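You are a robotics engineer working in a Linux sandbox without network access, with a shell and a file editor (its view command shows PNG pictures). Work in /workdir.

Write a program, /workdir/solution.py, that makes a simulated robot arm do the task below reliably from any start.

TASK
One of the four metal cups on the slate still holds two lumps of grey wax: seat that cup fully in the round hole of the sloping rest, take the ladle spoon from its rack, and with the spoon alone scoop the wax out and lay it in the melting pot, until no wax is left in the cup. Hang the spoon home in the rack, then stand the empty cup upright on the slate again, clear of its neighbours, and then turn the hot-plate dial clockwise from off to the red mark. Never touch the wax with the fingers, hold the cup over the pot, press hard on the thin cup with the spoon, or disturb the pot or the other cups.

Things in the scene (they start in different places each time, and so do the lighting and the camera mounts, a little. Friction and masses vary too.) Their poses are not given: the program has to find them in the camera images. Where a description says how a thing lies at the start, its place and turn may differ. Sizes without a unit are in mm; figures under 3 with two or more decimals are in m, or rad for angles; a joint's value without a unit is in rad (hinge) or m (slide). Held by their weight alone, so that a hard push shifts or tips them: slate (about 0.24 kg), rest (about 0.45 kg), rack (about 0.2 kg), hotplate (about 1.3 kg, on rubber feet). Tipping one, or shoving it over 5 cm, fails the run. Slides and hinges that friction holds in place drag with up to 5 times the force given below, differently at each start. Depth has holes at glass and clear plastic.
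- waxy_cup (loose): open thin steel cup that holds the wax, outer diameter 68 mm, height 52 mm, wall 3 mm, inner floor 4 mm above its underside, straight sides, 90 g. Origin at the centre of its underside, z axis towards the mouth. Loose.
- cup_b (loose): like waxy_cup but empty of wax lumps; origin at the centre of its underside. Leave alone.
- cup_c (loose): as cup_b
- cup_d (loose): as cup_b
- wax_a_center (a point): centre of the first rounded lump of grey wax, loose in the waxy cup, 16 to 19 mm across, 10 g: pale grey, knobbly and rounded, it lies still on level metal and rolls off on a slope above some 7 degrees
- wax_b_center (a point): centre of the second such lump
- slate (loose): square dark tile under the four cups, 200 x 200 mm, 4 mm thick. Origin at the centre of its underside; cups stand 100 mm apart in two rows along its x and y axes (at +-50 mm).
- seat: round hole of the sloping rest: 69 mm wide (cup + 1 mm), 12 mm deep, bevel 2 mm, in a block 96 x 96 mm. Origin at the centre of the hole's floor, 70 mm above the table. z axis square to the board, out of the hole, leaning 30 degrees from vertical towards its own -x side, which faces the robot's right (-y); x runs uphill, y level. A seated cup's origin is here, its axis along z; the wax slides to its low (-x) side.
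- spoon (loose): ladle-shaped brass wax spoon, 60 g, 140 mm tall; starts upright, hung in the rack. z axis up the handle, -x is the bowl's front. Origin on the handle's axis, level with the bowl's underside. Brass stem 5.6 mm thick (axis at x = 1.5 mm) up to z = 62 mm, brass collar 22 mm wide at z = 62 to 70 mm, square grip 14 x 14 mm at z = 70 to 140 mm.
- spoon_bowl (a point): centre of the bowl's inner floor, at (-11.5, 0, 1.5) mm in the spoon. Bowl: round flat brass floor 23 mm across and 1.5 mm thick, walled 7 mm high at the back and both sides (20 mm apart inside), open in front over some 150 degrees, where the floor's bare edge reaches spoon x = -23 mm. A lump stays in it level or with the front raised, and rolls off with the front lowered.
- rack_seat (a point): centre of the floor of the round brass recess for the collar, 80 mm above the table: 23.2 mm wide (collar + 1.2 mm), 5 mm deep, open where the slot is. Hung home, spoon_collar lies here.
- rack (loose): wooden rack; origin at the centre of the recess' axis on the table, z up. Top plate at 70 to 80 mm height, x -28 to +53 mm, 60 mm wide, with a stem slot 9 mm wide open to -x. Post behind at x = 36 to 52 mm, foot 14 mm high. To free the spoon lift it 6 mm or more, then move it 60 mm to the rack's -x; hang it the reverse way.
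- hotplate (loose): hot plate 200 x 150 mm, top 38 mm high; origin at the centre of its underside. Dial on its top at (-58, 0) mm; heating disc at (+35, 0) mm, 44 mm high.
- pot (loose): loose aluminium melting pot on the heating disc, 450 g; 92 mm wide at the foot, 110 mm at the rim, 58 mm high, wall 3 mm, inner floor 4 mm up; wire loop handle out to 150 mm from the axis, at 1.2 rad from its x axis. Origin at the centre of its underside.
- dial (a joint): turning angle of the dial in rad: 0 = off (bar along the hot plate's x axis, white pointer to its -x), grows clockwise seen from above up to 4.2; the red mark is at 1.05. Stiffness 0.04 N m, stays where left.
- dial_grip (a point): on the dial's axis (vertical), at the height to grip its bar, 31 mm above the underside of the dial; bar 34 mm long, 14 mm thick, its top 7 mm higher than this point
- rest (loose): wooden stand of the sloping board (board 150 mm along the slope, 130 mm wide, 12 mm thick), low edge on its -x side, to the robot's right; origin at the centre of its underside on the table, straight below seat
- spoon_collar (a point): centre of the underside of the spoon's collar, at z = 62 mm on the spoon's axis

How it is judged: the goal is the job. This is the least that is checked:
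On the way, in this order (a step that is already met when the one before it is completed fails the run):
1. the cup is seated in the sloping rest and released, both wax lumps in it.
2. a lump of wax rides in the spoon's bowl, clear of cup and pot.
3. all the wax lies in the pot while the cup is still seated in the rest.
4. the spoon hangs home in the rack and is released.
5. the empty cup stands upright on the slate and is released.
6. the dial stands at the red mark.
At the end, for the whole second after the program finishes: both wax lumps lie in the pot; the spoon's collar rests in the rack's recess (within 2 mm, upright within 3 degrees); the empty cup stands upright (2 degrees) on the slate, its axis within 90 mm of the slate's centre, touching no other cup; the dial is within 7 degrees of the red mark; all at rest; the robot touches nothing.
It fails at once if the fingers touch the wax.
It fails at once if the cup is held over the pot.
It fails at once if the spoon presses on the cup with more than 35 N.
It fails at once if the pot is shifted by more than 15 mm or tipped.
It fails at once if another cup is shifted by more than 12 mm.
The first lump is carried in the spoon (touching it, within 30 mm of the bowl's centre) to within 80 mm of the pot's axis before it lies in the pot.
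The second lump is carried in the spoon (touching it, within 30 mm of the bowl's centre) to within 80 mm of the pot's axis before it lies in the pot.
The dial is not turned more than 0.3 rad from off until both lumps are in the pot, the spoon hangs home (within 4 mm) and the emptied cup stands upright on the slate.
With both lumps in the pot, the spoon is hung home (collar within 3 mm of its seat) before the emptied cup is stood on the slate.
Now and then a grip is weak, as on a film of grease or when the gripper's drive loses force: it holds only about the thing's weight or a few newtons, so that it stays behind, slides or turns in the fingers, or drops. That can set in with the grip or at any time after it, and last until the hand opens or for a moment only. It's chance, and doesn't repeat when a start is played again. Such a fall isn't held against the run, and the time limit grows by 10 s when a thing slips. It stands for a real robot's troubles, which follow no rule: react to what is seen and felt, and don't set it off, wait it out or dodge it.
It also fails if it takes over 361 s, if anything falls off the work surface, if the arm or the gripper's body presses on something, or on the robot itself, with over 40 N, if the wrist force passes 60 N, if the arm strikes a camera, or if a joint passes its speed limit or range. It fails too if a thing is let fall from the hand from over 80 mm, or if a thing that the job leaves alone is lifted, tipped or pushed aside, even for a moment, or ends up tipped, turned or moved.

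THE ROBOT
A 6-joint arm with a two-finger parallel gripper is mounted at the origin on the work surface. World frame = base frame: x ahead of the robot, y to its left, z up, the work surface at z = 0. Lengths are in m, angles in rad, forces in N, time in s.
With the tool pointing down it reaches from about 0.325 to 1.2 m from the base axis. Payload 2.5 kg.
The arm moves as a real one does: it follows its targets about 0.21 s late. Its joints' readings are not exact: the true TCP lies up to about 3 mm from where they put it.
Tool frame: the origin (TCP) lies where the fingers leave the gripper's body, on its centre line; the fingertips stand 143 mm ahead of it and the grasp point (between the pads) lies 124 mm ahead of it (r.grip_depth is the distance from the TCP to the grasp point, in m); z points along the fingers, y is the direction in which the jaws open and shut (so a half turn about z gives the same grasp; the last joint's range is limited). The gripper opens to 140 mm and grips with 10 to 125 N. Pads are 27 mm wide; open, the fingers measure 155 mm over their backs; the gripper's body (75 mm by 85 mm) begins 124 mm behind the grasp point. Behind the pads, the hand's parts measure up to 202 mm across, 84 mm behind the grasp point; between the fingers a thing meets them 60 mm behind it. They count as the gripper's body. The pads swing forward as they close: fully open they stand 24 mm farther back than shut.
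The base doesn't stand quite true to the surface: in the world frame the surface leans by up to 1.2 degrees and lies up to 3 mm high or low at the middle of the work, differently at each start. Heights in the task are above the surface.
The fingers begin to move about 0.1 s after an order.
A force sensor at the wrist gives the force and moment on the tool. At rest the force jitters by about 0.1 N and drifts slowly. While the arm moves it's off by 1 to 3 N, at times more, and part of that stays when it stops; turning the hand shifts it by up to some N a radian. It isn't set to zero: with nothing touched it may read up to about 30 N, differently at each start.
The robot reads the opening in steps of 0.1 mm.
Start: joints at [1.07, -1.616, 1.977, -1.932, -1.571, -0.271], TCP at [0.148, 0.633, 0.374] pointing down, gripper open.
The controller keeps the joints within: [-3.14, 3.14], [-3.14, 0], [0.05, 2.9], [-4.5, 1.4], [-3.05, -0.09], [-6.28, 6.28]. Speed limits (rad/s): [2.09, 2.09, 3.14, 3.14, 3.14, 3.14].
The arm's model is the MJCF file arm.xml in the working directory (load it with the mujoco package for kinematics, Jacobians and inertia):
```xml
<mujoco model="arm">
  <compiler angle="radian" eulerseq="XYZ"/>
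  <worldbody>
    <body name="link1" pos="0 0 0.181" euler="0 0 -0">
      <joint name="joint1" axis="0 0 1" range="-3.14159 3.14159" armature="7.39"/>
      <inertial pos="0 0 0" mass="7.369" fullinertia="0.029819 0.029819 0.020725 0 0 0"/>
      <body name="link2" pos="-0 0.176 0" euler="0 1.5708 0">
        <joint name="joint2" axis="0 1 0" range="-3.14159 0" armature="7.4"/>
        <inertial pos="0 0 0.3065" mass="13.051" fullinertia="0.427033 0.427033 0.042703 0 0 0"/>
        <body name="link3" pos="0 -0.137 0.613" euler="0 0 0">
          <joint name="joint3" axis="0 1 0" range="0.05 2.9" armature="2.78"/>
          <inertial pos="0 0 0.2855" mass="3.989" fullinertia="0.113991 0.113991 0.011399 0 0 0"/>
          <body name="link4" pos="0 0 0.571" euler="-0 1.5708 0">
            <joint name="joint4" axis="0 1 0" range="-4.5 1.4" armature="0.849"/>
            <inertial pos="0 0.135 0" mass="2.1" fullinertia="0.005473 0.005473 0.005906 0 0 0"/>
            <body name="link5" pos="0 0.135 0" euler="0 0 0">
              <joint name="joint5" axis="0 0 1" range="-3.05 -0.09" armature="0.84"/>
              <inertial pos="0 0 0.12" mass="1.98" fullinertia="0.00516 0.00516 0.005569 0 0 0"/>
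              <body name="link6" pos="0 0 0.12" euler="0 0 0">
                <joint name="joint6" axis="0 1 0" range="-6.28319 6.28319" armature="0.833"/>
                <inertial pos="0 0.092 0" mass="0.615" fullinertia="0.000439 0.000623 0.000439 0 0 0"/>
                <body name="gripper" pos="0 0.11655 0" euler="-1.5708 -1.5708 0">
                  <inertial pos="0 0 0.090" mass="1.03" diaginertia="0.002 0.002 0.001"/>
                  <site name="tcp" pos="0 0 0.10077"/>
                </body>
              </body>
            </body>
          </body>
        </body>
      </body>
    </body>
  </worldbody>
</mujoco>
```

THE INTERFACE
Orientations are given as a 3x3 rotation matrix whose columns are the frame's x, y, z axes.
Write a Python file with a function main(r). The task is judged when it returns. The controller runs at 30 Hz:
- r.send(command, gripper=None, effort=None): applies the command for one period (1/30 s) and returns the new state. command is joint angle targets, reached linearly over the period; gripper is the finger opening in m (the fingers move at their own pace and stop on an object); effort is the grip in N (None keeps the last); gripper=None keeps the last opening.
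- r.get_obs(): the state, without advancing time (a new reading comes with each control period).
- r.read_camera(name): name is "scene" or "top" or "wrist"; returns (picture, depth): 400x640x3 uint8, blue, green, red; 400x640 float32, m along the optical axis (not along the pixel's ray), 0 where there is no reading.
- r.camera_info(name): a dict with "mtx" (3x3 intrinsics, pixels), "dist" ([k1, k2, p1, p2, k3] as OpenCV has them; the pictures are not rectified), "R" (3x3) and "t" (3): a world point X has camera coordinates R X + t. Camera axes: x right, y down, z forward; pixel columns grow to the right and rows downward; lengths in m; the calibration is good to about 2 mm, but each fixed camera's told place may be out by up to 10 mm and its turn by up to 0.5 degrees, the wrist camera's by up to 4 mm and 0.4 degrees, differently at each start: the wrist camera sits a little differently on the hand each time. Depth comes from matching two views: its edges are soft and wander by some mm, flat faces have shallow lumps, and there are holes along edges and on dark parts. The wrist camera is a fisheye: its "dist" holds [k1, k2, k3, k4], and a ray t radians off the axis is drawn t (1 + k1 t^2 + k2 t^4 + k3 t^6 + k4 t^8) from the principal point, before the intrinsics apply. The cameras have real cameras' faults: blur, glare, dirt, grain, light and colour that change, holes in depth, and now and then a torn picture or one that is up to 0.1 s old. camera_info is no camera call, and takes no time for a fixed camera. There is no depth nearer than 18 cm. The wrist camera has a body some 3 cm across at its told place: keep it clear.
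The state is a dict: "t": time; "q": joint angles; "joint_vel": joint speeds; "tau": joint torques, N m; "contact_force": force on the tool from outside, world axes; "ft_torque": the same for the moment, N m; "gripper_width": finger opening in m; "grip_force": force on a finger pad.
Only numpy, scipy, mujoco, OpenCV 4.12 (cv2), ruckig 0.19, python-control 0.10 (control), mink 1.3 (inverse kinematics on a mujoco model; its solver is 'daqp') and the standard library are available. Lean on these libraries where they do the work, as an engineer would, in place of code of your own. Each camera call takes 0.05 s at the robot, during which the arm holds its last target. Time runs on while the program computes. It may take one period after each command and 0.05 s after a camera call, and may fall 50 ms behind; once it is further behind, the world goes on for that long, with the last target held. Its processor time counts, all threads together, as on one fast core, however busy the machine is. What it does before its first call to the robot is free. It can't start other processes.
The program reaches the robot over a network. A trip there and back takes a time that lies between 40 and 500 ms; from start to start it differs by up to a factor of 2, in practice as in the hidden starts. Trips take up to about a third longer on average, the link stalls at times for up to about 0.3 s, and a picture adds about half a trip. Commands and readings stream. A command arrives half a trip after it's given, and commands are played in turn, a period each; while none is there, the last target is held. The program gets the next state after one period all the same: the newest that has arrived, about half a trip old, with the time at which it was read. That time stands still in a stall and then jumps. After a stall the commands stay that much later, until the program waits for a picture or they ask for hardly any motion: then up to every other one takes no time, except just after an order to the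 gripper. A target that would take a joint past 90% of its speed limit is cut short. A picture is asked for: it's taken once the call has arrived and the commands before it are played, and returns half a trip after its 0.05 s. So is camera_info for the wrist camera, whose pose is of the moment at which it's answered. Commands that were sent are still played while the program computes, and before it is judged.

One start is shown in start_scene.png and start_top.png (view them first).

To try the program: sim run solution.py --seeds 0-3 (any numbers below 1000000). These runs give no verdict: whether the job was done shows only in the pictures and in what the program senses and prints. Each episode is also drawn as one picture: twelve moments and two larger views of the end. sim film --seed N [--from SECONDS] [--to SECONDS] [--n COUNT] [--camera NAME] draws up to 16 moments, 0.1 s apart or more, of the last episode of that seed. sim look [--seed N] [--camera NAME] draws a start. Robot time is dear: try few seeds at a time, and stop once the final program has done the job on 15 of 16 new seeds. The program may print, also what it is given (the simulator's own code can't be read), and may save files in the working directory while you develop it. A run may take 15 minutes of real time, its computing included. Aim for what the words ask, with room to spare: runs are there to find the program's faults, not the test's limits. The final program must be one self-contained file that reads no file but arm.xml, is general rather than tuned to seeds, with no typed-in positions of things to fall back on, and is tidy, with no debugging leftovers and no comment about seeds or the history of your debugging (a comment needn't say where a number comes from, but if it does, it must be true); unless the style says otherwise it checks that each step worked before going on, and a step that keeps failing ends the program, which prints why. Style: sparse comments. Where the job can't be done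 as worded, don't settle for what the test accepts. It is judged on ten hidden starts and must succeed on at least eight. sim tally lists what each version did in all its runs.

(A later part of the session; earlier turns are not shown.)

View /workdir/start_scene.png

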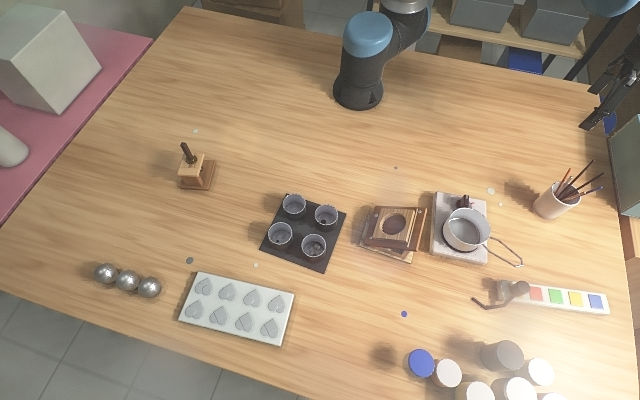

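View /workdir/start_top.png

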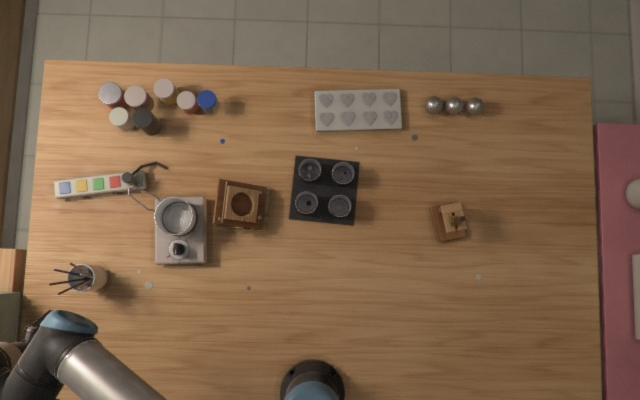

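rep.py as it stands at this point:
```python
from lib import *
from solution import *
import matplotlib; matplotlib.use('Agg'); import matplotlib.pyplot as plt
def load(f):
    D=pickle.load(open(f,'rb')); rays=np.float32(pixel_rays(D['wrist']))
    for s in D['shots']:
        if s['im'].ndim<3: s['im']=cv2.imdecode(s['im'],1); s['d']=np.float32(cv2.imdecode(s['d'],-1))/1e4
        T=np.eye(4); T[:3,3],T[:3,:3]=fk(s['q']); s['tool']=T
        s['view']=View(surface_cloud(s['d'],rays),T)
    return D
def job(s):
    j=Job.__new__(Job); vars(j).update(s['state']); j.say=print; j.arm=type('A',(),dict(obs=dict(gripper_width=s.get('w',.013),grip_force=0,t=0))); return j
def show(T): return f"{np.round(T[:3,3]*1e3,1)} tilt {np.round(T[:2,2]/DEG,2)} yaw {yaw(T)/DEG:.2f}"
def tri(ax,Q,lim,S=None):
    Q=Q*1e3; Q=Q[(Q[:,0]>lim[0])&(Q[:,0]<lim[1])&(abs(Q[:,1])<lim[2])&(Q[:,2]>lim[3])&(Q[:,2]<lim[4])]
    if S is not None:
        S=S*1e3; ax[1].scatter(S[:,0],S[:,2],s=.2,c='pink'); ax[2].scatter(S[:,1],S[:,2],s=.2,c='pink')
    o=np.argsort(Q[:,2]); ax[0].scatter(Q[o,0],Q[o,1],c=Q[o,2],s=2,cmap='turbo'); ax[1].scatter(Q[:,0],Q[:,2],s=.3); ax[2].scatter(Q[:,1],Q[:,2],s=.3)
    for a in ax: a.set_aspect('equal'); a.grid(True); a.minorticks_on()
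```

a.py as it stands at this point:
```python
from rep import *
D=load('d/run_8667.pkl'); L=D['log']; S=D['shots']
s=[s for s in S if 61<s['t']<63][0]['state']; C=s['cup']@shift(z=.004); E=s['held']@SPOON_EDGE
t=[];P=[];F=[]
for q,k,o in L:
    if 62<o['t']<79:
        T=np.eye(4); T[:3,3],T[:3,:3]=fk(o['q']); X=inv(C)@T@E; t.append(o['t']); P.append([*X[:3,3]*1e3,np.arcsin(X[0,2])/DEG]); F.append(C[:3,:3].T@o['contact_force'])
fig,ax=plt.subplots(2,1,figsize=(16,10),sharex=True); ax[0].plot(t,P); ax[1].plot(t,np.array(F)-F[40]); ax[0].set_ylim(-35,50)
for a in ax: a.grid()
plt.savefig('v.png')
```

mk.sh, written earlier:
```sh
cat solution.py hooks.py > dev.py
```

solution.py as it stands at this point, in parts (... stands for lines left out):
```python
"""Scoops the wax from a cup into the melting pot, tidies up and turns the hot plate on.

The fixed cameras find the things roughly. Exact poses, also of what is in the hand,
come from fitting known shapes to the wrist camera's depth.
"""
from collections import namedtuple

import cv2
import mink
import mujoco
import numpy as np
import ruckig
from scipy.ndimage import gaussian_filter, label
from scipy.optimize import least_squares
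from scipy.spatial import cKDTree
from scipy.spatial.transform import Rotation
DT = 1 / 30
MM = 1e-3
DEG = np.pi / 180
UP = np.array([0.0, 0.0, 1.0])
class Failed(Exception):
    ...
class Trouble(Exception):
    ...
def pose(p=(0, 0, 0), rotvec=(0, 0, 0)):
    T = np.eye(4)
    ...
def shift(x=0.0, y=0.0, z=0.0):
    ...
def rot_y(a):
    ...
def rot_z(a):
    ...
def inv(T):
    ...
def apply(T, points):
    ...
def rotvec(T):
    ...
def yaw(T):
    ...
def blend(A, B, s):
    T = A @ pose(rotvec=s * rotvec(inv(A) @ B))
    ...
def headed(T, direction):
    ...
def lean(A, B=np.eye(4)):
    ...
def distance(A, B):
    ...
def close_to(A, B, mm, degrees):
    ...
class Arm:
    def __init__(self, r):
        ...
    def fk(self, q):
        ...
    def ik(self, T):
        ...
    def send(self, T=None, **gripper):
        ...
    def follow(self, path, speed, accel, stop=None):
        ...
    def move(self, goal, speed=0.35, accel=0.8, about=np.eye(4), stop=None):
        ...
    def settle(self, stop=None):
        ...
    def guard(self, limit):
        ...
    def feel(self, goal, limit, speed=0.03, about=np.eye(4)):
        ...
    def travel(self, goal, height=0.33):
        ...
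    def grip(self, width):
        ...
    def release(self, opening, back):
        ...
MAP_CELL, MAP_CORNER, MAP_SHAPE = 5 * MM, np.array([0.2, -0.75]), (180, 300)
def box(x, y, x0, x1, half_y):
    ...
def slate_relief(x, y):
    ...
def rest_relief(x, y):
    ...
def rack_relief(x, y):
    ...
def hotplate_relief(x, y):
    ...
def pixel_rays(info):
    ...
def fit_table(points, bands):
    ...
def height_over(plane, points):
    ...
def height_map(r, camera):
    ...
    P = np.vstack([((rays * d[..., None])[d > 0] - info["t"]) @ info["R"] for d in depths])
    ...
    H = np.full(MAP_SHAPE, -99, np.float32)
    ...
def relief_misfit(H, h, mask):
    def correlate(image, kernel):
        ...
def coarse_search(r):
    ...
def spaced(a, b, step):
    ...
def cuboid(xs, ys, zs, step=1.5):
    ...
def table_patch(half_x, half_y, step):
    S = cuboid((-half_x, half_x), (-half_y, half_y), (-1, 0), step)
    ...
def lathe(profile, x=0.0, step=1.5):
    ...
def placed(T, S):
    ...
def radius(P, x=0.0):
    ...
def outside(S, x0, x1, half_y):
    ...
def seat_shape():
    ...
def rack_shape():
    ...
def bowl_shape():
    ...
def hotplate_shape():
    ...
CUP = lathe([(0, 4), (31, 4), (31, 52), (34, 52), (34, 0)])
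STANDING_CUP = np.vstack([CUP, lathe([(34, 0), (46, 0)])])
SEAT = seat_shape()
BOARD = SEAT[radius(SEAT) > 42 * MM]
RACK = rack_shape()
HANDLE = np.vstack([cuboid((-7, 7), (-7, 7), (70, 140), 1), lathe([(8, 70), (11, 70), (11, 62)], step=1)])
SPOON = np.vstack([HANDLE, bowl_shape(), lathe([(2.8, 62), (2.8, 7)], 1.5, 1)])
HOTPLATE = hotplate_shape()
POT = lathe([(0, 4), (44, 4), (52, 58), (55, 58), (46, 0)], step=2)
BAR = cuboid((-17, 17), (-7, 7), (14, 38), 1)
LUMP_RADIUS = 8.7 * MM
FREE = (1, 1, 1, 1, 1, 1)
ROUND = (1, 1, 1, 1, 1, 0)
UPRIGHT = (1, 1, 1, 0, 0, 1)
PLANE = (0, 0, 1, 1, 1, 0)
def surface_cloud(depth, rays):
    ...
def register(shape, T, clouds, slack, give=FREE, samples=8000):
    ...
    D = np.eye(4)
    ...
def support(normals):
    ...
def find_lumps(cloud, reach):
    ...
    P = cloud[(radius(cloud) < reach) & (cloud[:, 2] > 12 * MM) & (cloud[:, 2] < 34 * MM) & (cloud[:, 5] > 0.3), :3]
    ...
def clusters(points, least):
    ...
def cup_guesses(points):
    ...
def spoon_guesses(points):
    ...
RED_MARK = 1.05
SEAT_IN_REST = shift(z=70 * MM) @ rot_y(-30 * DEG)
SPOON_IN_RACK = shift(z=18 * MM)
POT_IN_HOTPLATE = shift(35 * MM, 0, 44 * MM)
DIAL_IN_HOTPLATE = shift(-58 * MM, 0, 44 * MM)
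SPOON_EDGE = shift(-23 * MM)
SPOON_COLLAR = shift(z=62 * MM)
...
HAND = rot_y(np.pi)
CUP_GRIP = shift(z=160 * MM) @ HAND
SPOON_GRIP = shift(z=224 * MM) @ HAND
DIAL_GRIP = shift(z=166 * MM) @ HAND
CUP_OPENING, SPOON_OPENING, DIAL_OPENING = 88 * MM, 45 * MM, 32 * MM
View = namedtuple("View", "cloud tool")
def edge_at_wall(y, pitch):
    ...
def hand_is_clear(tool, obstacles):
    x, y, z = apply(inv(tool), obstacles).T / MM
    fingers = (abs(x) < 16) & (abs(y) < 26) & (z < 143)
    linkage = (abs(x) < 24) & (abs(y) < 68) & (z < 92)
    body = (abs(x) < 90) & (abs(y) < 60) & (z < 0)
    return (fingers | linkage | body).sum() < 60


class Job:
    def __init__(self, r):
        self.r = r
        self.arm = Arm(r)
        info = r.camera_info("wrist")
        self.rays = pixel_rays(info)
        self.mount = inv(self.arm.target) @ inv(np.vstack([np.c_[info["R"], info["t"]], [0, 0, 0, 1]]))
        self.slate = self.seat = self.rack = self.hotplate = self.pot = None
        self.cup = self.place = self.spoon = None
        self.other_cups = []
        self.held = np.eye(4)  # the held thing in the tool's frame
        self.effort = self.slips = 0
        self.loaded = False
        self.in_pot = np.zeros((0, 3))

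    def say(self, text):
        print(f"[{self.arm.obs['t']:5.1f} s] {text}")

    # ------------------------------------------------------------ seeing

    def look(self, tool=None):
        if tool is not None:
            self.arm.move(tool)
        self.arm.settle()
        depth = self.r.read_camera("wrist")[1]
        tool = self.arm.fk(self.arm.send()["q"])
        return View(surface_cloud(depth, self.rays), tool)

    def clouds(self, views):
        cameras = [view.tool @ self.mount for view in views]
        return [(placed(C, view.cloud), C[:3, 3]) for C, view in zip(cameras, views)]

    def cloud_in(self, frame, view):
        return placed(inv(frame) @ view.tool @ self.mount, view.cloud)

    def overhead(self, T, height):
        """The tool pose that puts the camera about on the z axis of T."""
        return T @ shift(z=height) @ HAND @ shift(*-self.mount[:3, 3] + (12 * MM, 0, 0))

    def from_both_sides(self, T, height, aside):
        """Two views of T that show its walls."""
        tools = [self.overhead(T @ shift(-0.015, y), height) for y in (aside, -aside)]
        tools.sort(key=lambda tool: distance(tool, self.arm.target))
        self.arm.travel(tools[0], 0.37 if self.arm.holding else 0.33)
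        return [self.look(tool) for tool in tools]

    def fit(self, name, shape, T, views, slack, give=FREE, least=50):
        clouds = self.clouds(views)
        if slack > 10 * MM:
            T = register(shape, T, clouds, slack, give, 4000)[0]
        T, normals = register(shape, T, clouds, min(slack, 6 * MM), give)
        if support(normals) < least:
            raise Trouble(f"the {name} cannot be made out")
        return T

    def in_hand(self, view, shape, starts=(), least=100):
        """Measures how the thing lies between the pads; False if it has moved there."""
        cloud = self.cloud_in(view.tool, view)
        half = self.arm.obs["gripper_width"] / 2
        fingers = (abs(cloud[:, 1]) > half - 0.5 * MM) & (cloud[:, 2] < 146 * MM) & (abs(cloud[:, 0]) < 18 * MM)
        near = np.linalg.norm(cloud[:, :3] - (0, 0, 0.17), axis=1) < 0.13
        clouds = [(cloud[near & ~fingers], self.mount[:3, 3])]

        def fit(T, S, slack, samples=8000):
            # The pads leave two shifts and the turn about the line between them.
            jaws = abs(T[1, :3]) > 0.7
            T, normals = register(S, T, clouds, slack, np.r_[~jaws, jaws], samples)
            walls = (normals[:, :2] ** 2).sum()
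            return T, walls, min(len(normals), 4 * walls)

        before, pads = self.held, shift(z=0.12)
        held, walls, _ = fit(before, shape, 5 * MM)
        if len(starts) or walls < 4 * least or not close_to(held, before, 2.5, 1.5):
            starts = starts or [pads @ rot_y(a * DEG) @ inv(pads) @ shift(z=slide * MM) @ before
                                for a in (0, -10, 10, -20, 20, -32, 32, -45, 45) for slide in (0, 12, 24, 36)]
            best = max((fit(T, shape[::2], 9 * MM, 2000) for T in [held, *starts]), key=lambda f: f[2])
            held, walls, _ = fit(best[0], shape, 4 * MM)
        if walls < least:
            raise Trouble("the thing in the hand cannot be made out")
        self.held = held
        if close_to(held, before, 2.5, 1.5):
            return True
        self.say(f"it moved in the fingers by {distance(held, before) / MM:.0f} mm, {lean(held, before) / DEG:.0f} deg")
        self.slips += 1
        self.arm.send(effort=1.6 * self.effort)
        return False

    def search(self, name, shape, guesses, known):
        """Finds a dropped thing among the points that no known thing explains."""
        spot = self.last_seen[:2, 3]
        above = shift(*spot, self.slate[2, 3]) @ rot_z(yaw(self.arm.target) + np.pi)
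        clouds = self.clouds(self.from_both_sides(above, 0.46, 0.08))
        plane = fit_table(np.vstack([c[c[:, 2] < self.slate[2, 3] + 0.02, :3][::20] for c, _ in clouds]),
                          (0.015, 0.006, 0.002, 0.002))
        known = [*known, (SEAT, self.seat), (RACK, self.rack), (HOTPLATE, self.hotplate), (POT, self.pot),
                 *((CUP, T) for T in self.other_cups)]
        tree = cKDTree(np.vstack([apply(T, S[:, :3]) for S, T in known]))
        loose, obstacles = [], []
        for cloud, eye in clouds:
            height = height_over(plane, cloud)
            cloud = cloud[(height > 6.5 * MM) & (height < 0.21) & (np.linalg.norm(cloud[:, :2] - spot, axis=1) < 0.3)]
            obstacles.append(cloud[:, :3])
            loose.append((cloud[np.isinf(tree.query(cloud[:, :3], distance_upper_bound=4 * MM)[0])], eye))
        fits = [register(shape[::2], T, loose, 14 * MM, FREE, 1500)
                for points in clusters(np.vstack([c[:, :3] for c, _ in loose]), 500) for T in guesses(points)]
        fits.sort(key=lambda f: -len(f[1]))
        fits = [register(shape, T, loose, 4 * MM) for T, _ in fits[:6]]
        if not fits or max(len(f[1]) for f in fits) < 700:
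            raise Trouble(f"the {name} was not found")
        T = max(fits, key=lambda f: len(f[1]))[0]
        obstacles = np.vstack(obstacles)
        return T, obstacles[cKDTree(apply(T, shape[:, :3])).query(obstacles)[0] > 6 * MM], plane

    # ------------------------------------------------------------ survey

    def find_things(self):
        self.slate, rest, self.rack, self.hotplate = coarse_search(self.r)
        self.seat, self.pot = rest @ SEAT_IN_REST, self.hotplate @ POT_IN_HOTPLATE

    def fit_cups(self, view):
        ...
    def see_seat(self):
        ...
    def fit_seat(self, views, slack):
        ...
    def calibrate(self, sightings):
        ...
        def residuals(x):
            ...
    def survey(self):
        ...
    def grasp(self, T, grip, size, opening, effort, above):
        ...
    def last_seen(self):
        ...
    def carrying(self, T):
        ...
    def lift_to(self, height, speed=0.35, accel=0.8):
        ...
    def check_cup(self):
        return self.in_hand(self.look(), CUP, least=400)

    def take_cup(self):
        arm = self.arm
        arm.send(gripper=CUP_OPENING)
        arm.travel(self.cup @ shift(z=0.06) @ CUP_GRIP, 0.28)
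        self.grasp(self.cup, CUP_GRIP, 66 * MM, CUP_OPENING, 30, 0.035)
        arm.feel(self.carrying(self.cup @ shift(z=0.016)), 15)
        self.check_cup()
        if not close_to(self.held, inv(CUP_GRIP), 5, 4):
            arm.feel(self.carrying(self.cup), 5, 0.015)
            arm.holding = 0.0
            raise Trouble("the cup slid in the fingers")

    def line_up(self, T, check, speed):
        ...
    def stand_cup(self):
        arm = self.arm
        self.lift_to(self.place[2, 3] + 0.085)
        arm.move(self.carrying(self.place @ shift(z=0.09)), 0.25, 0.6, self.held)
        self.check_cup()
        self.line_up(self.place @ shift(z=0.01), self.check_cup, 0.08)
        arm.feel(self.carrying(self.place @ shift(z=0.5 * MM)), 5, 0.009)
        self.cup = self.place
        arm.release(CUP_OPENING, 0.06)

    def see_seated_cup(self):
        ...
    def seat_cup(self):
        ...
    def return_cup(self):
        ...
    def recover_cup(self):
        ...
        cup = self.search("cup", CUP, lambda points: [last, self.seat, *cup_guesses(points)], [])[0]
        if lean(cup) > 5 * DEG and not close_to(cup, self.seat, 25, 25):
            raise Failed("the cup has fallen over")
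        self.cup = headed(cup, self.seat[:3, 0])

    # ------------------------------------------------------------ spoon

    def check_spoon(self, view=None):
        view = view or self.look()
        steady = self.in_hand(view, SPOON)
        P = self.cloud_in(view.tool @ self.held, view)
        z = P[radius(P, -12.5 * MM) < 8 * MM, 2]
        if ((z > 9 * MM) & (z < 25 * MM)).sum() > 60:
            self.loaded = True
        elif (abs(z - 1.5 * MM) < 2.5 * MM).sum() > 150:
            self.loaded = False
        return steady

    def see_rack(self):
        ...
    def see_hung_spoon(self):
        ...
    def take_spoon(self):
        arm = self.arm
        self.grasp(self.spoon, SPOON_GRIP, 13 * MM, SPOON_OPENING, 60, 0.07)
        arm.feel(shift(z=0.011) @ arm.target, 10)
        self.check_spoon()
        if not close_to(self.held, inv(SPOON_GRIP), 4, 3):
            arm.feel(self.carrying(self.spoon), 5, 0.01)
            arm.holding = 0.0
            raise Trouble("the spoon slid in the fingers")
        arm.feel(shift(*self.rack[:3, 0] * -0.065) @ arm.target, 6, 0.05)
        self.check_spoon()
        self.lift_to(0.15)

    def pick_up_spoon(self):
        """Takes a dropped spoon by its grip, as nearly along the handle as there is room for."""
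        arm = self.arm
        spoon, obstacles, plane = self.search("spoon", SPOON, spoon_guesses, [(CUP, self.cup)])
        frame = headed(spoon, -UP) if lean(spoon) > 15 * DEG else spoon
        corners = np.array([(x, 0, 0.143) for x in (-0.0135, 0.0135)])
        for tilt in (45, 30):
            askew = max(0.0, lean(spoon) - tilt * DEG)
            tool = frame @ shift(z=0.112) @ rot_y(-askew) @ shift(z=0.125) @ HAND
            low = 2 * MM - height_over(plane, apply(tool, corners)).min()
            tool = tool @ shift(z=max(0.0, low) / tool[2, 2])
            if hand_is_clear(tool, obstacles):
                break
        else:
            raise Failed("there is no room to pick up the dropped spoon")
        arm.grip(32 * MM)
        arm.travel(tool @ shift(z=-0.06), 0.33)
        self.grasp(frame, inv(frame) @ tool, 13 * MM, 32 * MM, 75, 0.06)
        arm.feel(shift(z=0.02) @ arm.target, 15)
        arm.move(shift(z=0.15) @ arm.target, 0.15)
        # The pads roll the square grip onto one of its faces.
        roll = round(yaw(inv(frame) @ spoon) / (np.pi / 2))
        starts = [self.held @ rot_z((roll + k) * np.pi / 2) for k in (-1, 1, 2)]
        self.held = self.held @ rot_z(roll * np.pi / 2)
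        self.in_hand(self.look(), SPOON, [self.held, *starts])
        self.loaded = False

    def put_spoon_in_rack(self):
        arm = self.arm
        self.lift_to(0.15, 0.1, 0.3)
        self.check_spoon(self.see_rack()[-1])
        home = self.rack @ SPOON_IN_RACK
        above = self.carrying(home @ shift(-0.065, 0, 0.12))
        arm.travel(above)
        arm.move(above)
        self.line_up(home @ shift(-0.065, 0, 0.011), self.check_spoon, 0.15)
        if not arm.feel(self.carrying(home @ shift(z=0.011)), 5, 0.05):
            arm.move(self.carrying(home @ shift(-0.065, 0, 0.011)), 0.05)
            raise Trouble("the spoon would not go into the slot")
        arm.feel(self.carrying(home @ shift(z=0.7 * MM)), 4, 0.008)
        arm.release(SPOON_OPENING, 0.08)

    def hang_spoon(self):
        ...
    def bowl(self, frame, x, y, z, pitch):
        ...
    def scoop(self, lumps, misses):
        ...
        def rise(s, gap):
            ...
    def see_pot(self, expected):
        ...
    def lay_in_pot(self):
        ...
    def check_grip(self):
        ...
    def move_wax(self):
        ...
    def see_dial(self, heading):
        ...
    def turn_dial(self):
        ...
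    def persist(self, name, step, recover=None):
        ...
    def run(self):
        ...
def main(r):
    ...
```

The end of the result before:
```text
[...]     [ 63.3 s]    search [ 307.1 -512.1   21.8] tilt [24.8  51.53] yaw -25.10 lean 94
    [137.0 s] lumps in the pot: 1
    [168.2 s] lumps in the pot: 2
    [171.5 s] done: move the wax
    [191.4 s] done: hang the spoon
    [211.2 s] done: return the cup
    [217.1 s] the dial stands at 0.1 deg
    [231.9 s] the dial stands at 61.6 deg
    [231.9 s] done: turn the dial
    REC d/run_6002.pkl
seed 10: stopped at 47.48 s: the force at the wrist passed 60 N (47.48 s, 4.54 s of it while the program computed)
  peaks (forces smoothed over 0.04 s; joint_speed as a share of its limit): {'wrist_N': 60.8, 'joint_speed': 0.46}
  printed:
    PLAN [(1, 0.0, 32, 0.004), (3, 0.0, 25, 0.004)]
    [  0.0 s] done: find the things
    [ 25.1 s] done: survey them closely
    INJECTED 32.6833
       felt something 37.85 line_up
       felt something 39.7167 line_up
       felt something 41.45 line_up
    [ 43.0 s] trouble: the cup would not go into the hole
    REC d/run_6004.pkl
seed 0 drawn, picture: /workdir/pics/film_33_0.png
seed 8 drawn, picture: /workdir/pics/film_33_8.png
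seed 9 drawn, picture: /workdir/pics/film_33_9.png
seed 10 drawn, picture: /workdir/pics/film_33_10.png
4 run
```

```bash
cd /workdir; sed -n '/^seed 10/,$p' o3.txt; sed -n '/^seed 8/,/^seed 9/p' o3.txt | sed -n 8,32p; sim film --seed 10 --from 30 --to 47.4 --n 16 --camera wrist; sim film --seed 8 --from 80 --to 125 --n 16;  sim film --seed 0 --from 62 --to 72 --n 9 --camera wrist
```

```text
seed 10: stopped at 47.48 s: the force at the wrist passed 60 N (47.48 s, 4.54 s of it while the program computed)
  peaks (forces smoothed over 0.04 s; joint_speed as a share of its limit): {'wrist_N': 60.8, 'joint_speed': 0.46}
  printed:
    PLAN [(1, 0.0, 32, 0.004), (3, 0.0, 25, 0.004)]
    [  0.0 s] done: find the things
    [ 25.1 s] done: survey them closely
    INJECTED 32.6833
    [ 33.5 s]    held [ -0.2   0.  160. ] tilt [-0.78  0.  ] yaw 180.00 grip 31 w 65.7
    [ 36.5 s]    held [1.000e-01 0.000e+00 1.597e+02] tilt [-1.18  0.  ] yaw 180.00 grip 31 w 65.6
       felt something 37.85 line_up
    [ 38.9 s]    held [  0.3   0.  159.6] tilt [-1.7  0. ] yaw 180.00 grip 31 w 65.6
       felt something 39.7167 line_up
    [ 40.6 s]    held [  0.2   0.  159.7] tilt [-1.56  0.  ] yaw 180.00 grip 31 w 65.6
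       felt something 41.45 line_up
    [ 42.3 s]    held [  0.3   0.  159.7] tilt [-1.65  0.  ] yaw 180.00 grip 31 w 65.6
    [ 43.0 s] trouble: the cup would not go into the hole
    [ 45.6 s]    held [  0.   0. 160.] tilt [-1.28  0.  ] yaw 180.00 grip 31 w 65.6
    REC d/run_6004.pkl
seed 0 drawn, picture: /workdir/pics/film_33_0.png
seed 8 drawn, picture: /workdir/pics/film_33_8.png
seed 9 drawn, picture: /workdir/pics/film_33_9.png
seed 10 drawn, picture: /workdir/pics/film_33_10.png
4 run
    INJECTED 34.5333
    [ 34.9 s] trouble: the thing fell out of the hand
    [ 40.7 s]    search [ 437.1 -157.6    5.4] tilt [0.79 0.53] yaw 85.84 lean 1
    [ 48.2 s]    held [ -1.    0.  160.5] tilt [0.18 0.  ] yaw 180.00 grip 31 w 66.0
    [ 51.8 s]    held [ -1.    0.  160.5] tilt [0.14 0.  ] yaw 180.00 grip 31 w 66.0
    [ 54.1 s]    held [ -0.9   0.  160.5] tilt [0.04 0.  ] yaw 180.00 grip 31 w 66.0
    [ 60.2 s] done: seat the cup
    [ 72.7 s]    held [  0.5   0.  224. ] tilt [-0.29  0.  ] yaw 180.00 grip 58 w 13.1
    [ 75.4 s]    held [2.000e-01 0.000e+00 2.238e+02] tilt [-0.09  0.  ] yaw 180.00 grip 58 w 13.1
    [ 79.2 s]    held [2.000e-01 0.000e+00 2.239e+02] tilt [-0.12  0.  ] yaw 180.00 grip 58 w 13.1
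    [ 81.2 s]    held [2.000e-01 0.000e+00 2.238e+02] tilt [-0.09  0.  ] yaw 180.00 grip 58 w 13.1
    INJECTED 81.7083
    [ 82.1 s] trouble: the thing fell out of the hand
    [ 87.8 s]    search [502.7 124.4 107.4] tilt [ -1.58 -39.33] yaw -92.66 lean 137
    [100.7 s] it moved in the fingers by 9 mm, 1 deg
    [100.8 s]    held [120.1  -0.  125.4] tilt [-57.29  -0.  ] yaw -180.00 grip 74 w 10.6
    [107.7 s]    held [120.2  -0.  125.8] tilt [-57.29  -0.  ] yaw -180.00 grip 121 w 8.4
    [114.4 s]    held [120.3  -0.  124.7] tilt [-57.27  -0.  ] yaw -180.00 grip 121 w 8.4
    [134.6 s]    held [2.000e-01 0.000e+00 2.243e+02] tilt [-0.09  0.  ] yaw 180.00 grip 58 w 13.1
    [137.2 s]    held [  0.    0.  223.9] tilt [0.06 0.  ] yaw 180.00 grip 58 w 13.1
    [141.1 s]    held [-1.000e-01  0.000e+00  2.239e+02] tilt [0.11 0.  ] yaw 180.00 grip 58 w 13.1
    [143.0 s]    held [-2.000e-01  0.000e+00  2.238e+02] tilt [0.22 0.  ] yaw 180.00 grip 58 w 13.1
    [155.5 s]    held [-1.000e-01  0.000e+00  2.239e+02] tilt [0.07 0.  ] yaw 180.00 grip 58 w 13.1
    [159.9 s]    held [1.00e-01 0.00e+00 2.24e+02] tilt [0.01 0.  ] yaw 180.00 grip 58 w 13.1
    [168.6 s]    held [  0.    0.  223.9] tilt [0.02 0.  ] yaw 180.00 grip 58 w 13.1
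picture: /workdir/pics/part_1_10.png
picture: /workdir/pics/part_2_8.png
picture: /workdir/pics/part_3_0.png
```

View /workdir/pics/part_1_10.png

View /workdir/pics/part_2_8.png

View /workdir/pics/part_3_0.png

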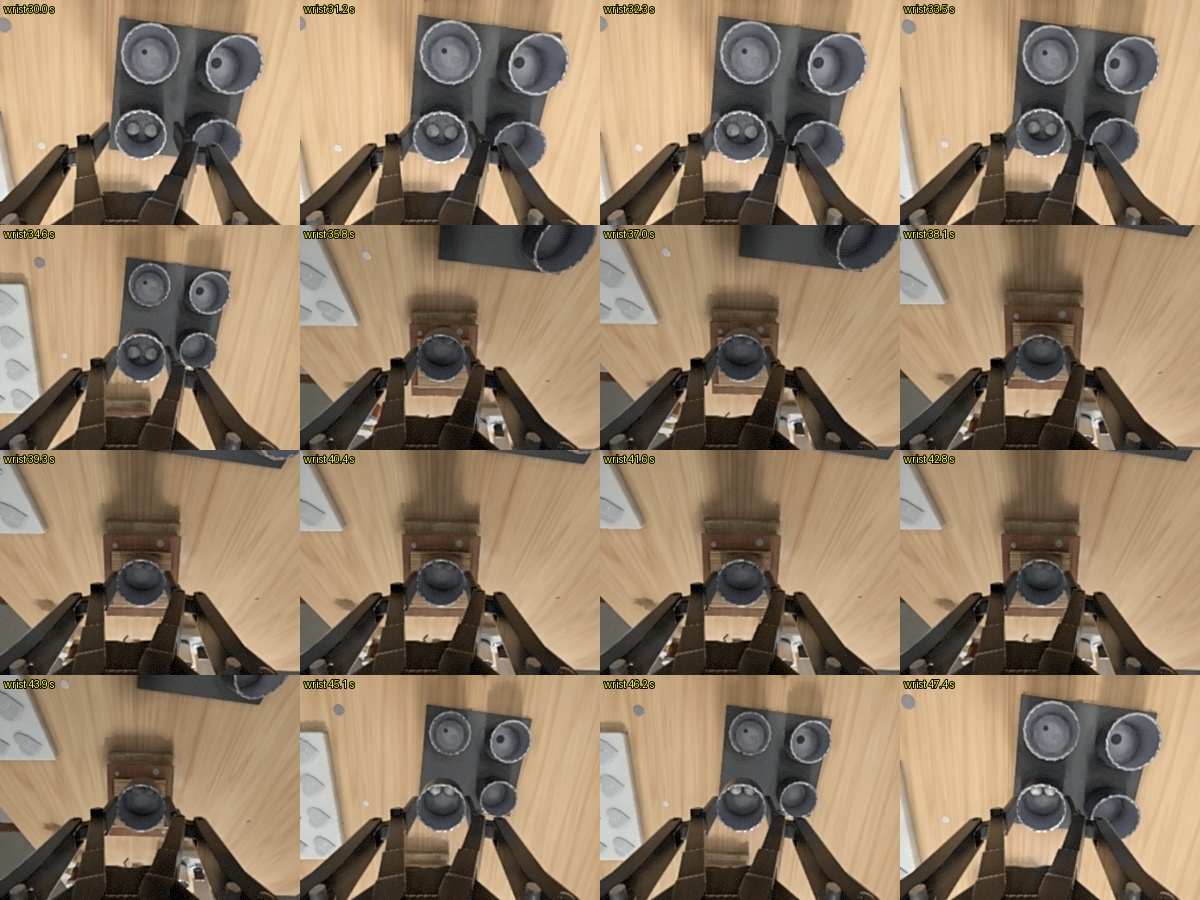

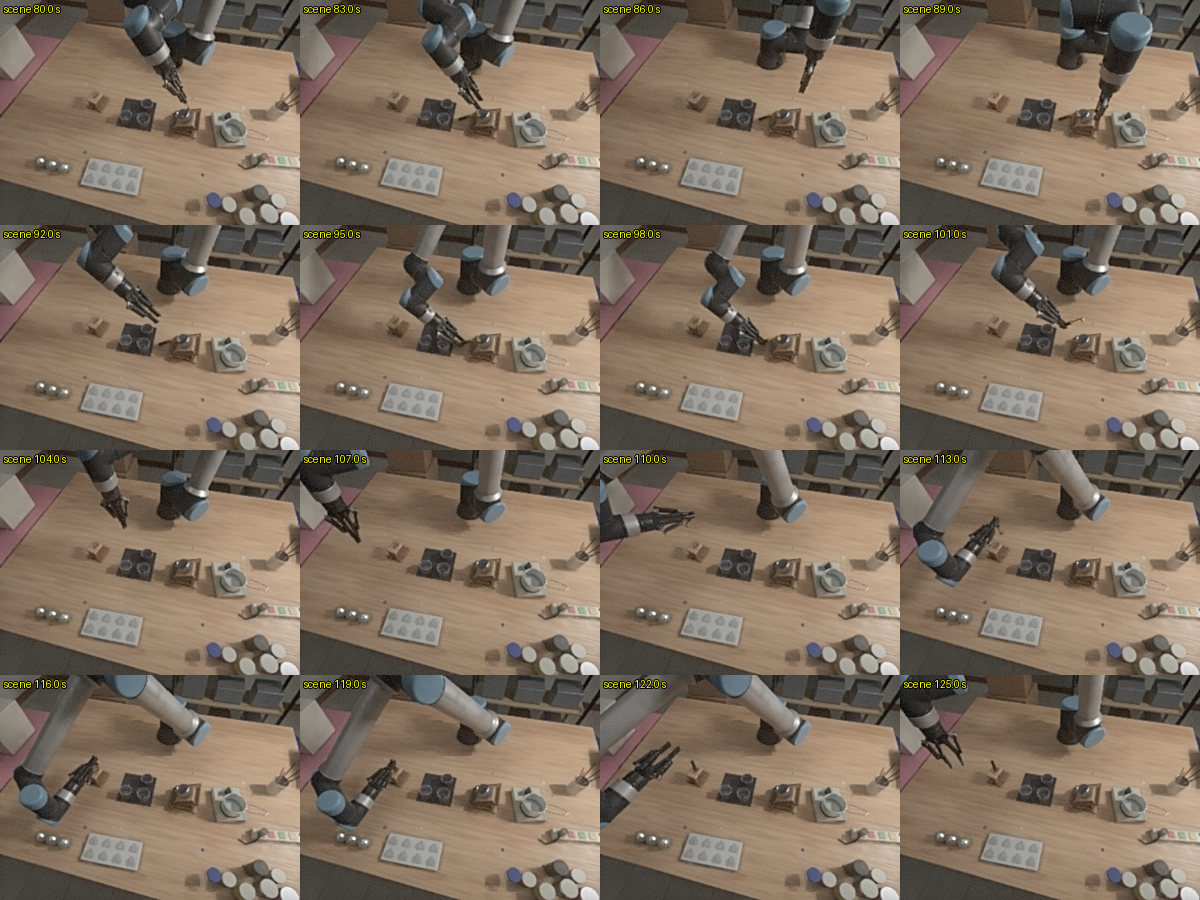

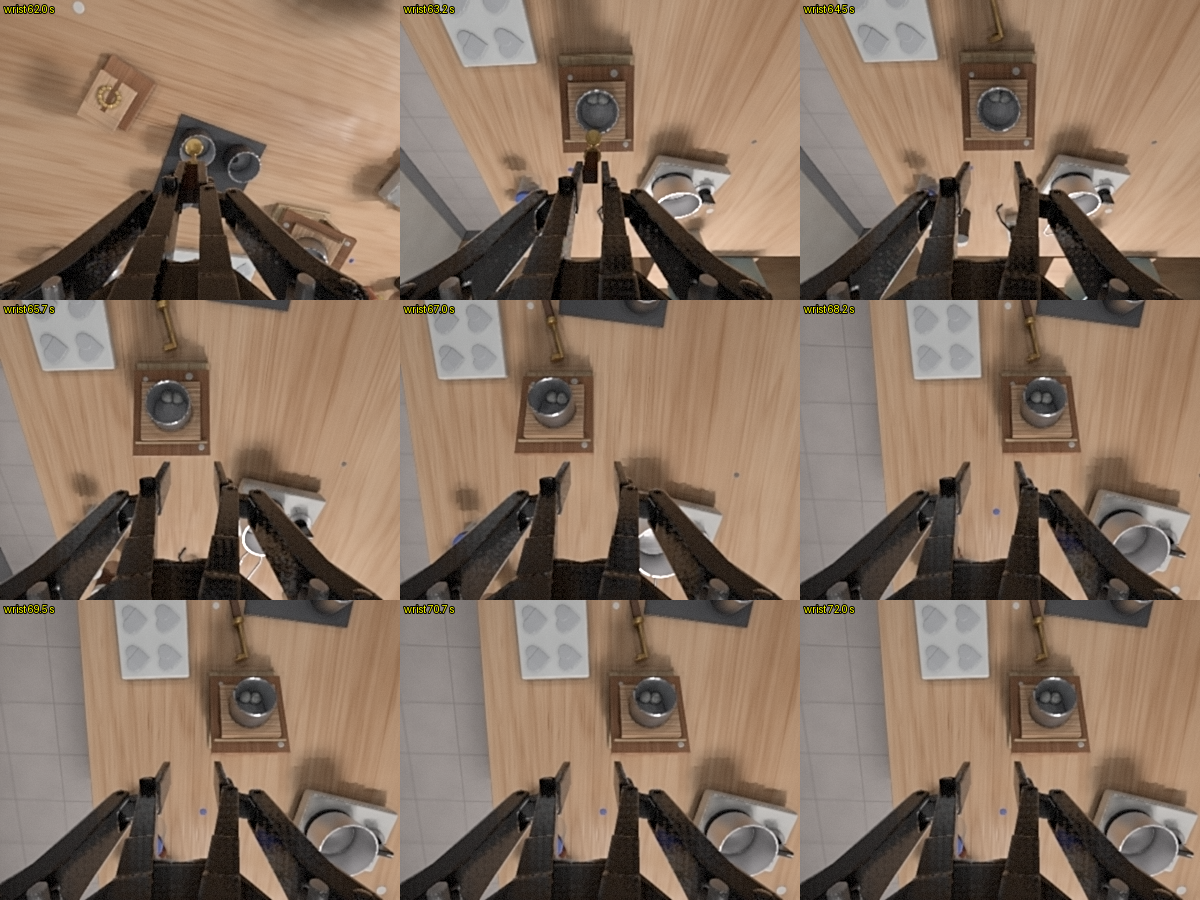

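```bash
cd /workdir; python - <<'E'
s=open('solution.py').read()
def between(a,b,new):
    global s
    i=s.index(a); j=s.index(b,i); s=s[:i]+new+s[j:]
between("    def in_hand(","    # ------------------------------------------------------------ survey",'''    def fit_in_hand(self, view, shape, guesses, least):
        """The pose in the tool's frame, from the best of the guesses, of the thing between the pads."""
        cloud = self.cloud_in(view.tool, view)
        half = self.arm.obs["gripper_width"] / 2
        fingers = (abs(cloud[:, 1]) > half - 0.5 * MM) & (cloud[:, 2] < 146 * MM) & (abs(cloud[:, 0]) < 18 * MM)
        near = np.linalg.norm(cloud[:, :3] - (0, 0, 0.17), axis=1) < 0.14
        clouds = [(cloud[near & ~fingers], self.mount[:3, 3])]

        def fit(T, S, slack, samples):
            # The pads leave two shifts and the turn about the line between them.
            jaws = abs(T[1, :3]) > 0.7
            T, normals = register(S, T, clouds, slack, np.r_[~jaws, jaws], samples)
            walls = (normals[:, :2] ** 2).sum()
            return T, walls, min(len(normals), 4 * walls)

        best = max((fit(T, shape[::2], 7 * MM, 8000) for T in guesses), key=lambda f: f[2])
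        held, walls, _ = fit(best[0], shape, 4 * MM, 8000)
        return held if walls > least else None

    def steady(self, view, shape, least):
        """Measures anew how the thing lies in the hand; False if it has moved there."""
        before, pads = self.held, shift(z=0.12)
        slid = [shift(z=slide * MM) @ before for slide in (0, 10, 20, 30, -10)]
        held = self.fit_in_hand(view, shape, slid, least)
        if held is None or not close_to(held, before, 2.5, 1.5):
            turned = [pads @ rot_y(a * DEG) @ inv(pads) @ T for a in (0, -10, 10, -20, 20, -32, 32, -45, 45)
                      for T in slid[:4]]
            held = self.fit_in_hand(view, shape, turned, least)
        if held is None:
            raise Trouble("the thing in the hand cannot be made out")
        self.held = held
        if close_to(held, before, 2.5, 1.5):
            return True
        self.say(f"it moved in the fingers by {distance(held, before) / MM:.0f} mm, {lean(held, before) / DEG:.0f} deg")
        self.slips += 1
        self.arm.send(effort=1.5 * self.effort)
        return False

    def search(self, name, shape, guesses, known):
        """Finds a dropped thing among the points that no known thing explains.

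        Returns its pose, the other points that stand on the table around it, and the table's plane.
        """
        known = [*known, (SEAT, self.seat), (RACK, self.rack), (HOTPLATE, self.hotplate), (POT, self.pot),
                 *((CUP, T) for T in self.other_cups)]
        tree = cKDTree(np.vstack([apply(T, S[:, :3]) for S, T in known]))
        spot, level, heading = self.last_seen[:2, 3], self.slate[2, 3], yaw(self.seat)
        for spread in (0.15, -0.08):
            above = shift(*spot, level) @ rot_z(heading)
            tools = [self.overhead(above @ shift(x, y), 0.46) for x, y in ((spread, 0), (0, 0.08), (-spread, 0))]
            self.arm.travel(tools[0])
            clouds = self.clouds([self.look(tool) for tool in tools])
            low = np.vstack([cloud[abs(cloud[:, 2] - level) < 0.025, :3][::20] for cloud, _ in clouds])
            plane = fit_table(low, (0.015, 0.006, 0.002, 0.002))
            loose, standing = [], []
            for cloud, eye in clouds:
                height, away = height_over(plane, cloud), np.linalg.norm(cloud[:, :2] - spot, axis=1)
                cloud = cloud[(height > 6.5 * MM) & (height < 0.21) & (away < 0.3)]
                standing.append(cloud[:, :3])
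                loose.append((cloud[np.isinf(tree.query(cloud[:, :3], distance_upper_bound=4 * MM)[0])], eye))
            groups = clusters(np.vstack([cloud[:, :3] for cloud, _ in loose]), 400)
            fits = [register(shape[::2], T, loose, 14 * MM, FREE, 1500) for points in groups for T in guesses(points)]
            fits.sort(key=lambda f: -len(f[1]))
            fits = [register(shape, T, loose, 4 * MM) for T, _ in fits[:8]]
            if not fits or max(len(f[1]) for f in fits) < 600:
                raise Trouble(f"the {name} was not found")
            T = max(fits, key=lambda f: len(f[1]))[0]
            surface = apply(T, shape[:, :3])
            spot = surface[:, :2].mean(0)
        standing = np.vstack(standing)
        return T, standing[cKDTree(surface).query(standing)[0] > 6 * MM], plane

''')
s=s.replace("self.in_hand(self.look(), CUP, least=400)","self.steady(self.look(), CUP, 400)").replace("self.in_hand(view, SPOON)","self.steady(view, SPOON, 100)")
between("        for tilt in (45, 30):","        arm.grip(32","""        for tilt, along in product((45, 30, 15, 0), (0.112, 0.095, 0.128)):
            askew = max(0.0, lean(spoon) - tilt * DEG)
            tool = frame @ shift(z=along) @ rot_y(-askew) @ shift(z=0.125) @ HAND
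            low = 2 * MM - height_over(plane, apply(tool, corners)).min()
            tool = tool @ shift(z=max(0.0, low) / tool[2, 2])
            if askew < 95 * DEG and hand_is_clear(tool, obstacles):
                break
        else:
            raise Failed("there is no room to pick up the dropped spoon")
""")
between("        # The pads roll","    def put_spoon","""        # The pads roll the square grip onto one of its faces.
        held = self.fit_in_hand(self.look(), SPOON, [self.held @ rot_z(k * np.pi / 2) for k in range(4)], 100)
        if held is None:
            raise Failed("the spoon that was picked up cannot be made out")
        self.held, self.loaded = held, False

""")
s=s.replace("13 * MM, 32 * MM, 75, 0.06","13 * MM, 32 * MM, 50, 0.06").replace("CUP_OPENING, 30, 0.035","CUP_OPENING, 20, 0.035")
s=s.replace("from collections import namedtuple\n","from collections import namedtuple\nfrom itertools import product\n")
s=s.replace("self.line_up(self.place @ shift(z=0.01),","self.line_up(self.place @ shift(z=0.014),")
open('solution.py','w').write(s)
E
sed -i 's/Job.in_hand/Job.steady/' hooks.py; sh mk.sh
cat > a.py <<'E'
from rep import *
import time
def J(s):
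    j=Job.__new__(Job); vars(j).update(s['state']); j.say=print; j.slips=0;j.effort=0
    j.arm=type('A',(),dict(obs=dict(gripper_width=s['w']),send=lambda **k:0)); return j
for f in ('d/run_6004.pkl','d/run_6002.pkl','d/run_21365.pkl'):
  for s in load(f)['shots']:
    if 'check_cup' in s['tag'] or 'check_spoon' in s['tag']:
        j=J(s); t=time.time(); cup='cup' in s['tag'].split('<')[0]
        print(round(s['t']),s['tag'],j.steady(s['view'],CUP if cup else SPOON,400 if cup else 100),show(j.held),round(time.time()-t,2))
E
python a.py
```

```text
it moved in the fingers by 16 mm, 0 deg
33 check_cup<take_cup False [ -0.4   0.  175.7] tilt [0.1 0. ] yaw 180.00 1.57
it moved in the fingers by 16 mm, 1 deg
36 check_cup<seat_cup False [ -0.2   0.  175.7] tilt [0.06 0.  ] yaw 180.00 1.47
it moved in the fingers by 16 mm, 1 deg
39 check_cup<line_up False [  0.    0.  175.7] tilt [-0.35  0.  ] yaw 180.00 1.46
it moved in the fingers by 16 mm, 1 deg
40 check_cup<line_up False [  0.    0.  175.7] tilt [-0.35  0.  ] yaw 180.00 1.51
it moved in the fingers by 16 mm, 1 deg
42 check_cup<line_up False [  0.1   0.  175.7] tilt [-0.47  0.  ] yaw 180.00 1.47
it moved in the fingers by 16 mm, 2 deg
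45 check_cup<stand_cup False [ -0.3   0.  175.7] tilt [-0.04  0.  ] yaw 180.00 1.47
32 check_cup<take_cup True [ -0.2   0.  160.4] tilt [0.28 0.  ] yaw 180.00 0.23
35 check_cup<seat_cup True [ -0.1   0.  160.4] tilt [0.21 0.  ] yaw 180.00 0.23
37 check_cup<line_up True [ -0.    0.  160.4] tilt [0.3 0. ] yaw 180.00 0.21
it moved in the fingers by 17 mm, 2 deg
55 check_spoon<take_spoon False [  3.    0.  240.9] tilt [-1.69  0.  ] yaw 180.00 0.5
it moved in the fingers by 29 mm, 13 deg
58 check_spoon<take_spoon False [ -3.    0.  252.9] tilt [-12.35   0.  ] yaw 180.00 0.25
85 check_spoon<line_up True [ 84.4  -0.  221.5] tilt [-42.62   0.  ] yaw -90.00 0.09
it moved in the fingers by 17 mm, 1 deg
103 check_spoon<take_spoon False [  2.    0.  240.6] tilt [-1.19  0.  ] yaw 180.00 0.49
105 check_spoon<take_spoon True [ -1.8   0.  223.7] tilt [0.79 0.  ] yaw 180.00 0.16
111 check_spoon<scoop True [ -1.3   0.  223.6] tilt [0.44 0.  ] yaw 180.00 0.07
123 check_spoon<scoop True [ -2.2   0.  223.3] tilt [0.89 0.  ] yaw 180.00 0.07
128 check_spoon<lay_in_pot True [ -2.2   0.  223.3] tilt [0.94 0.  ] yaw 180.00 0.07
142 check_spoon<scoop True [ -1.9   0.  223.6] tilt [0.84 0.  ] yaw 180.00 0.07
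154 check_spoon<scoop True [ -1.7   0.  223.5] tilt [0.75 0.  ] yaw 180.00 0.07
159 check_spoon<lay_in_pot True [ -1.8   0.  223.4] tilt [0.68 0.  ] yaw 180.00 0.07
181 check_spoon<line_up True [ -1.7   0.  223.7] tilt [0.7 0. ] yaw 180.00 0.08
201 check_cup<take_cup True [ -0.7   0.  160.9] tilt [0.14 0.  ] yaw 180.00 0.23
204 check_cup<stand_cup True [ -0.7   0.  160.9] tilt [0.01 0.  ] yaw 180.00 0.27
206 check_cup<line_up True [ -0.6   0.  160.9] tilt [-0.09  0.  ] yaw 180.00 0.26
32 check_cup<take_cup True [  0.  -0. 161.] tilt [-0.12  0.  ] yaw 180.00 0.29
35 check_cup<seat_cup True [  0.  -0. 161.] tilt [-0.06  0.  ] yaw 180.00 0.28
38 check_cup<lower_cup True [  0.1  -0.  161. ] tilt [-0.19  0.  ] yaw 180.00 0.29
it moved in the fingers by 25 mm, 9 deg
56 check_spoon<take_spoon False [ 17.6  -0.  242.3] tilt [-9.22  0.  ] yaw 180.00 0.54
65 check_spoon<scoop True [ -0.8  -0.  223.6] tilt [0.17 0.  ] yaw 180.00 0.07
74 check_spoon<scoop True [ -0.4  -0.  223.7] tilt [-0.04  0.  ] yaw 180.00 0.07
78 check_spoon<scoop True [ -1.1  -0.  223.7] tilt [0.27 0.  ] yaw 180.00 0.07
90 check_spoon<scoop True [ -1.4  -0.  223.6] tilt [0.44 0.  ] yaw 180.00 0.07
94 check_spoon<pour True [ -1.6  -0.  223.5] tilt [0.55 0.  ] yaw 180.00 0.07
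107 check_spoon<scoop True [ -0.7  -0.  223.6] tilt [0.15 0.  ] yaw 180.00 0.07
120 check_spoon<scoop True [ -1.5  -0.  223.3] tilt [0.54 0.  ] yaw 180.00 0.07
124 check_spoon<pour True [ -1.4  -0.  223. ] tilt [0.46 0.  ] yaw 180.00 0.07
145 check_spoon<put_spoon_in_rack True [ -0.6  -0.  223.7] tilt [0.04 0.  ] yaw 180.00 0.09
165 check_cup<take_cup True [ -0.6  -0.  160.8] tilt [0.13 0.  ] yaw 180.00 0.25
168 check_cup<stand_cup True [ -0.5  -0.  160.8] tilt [-0.03  0.  ] yaw 180.00 0.31
171 check_cup<lower_cup True [ -0.5  -0.  160.9] tilt [0.02 0.  ] yaw 180.00 0.55
```

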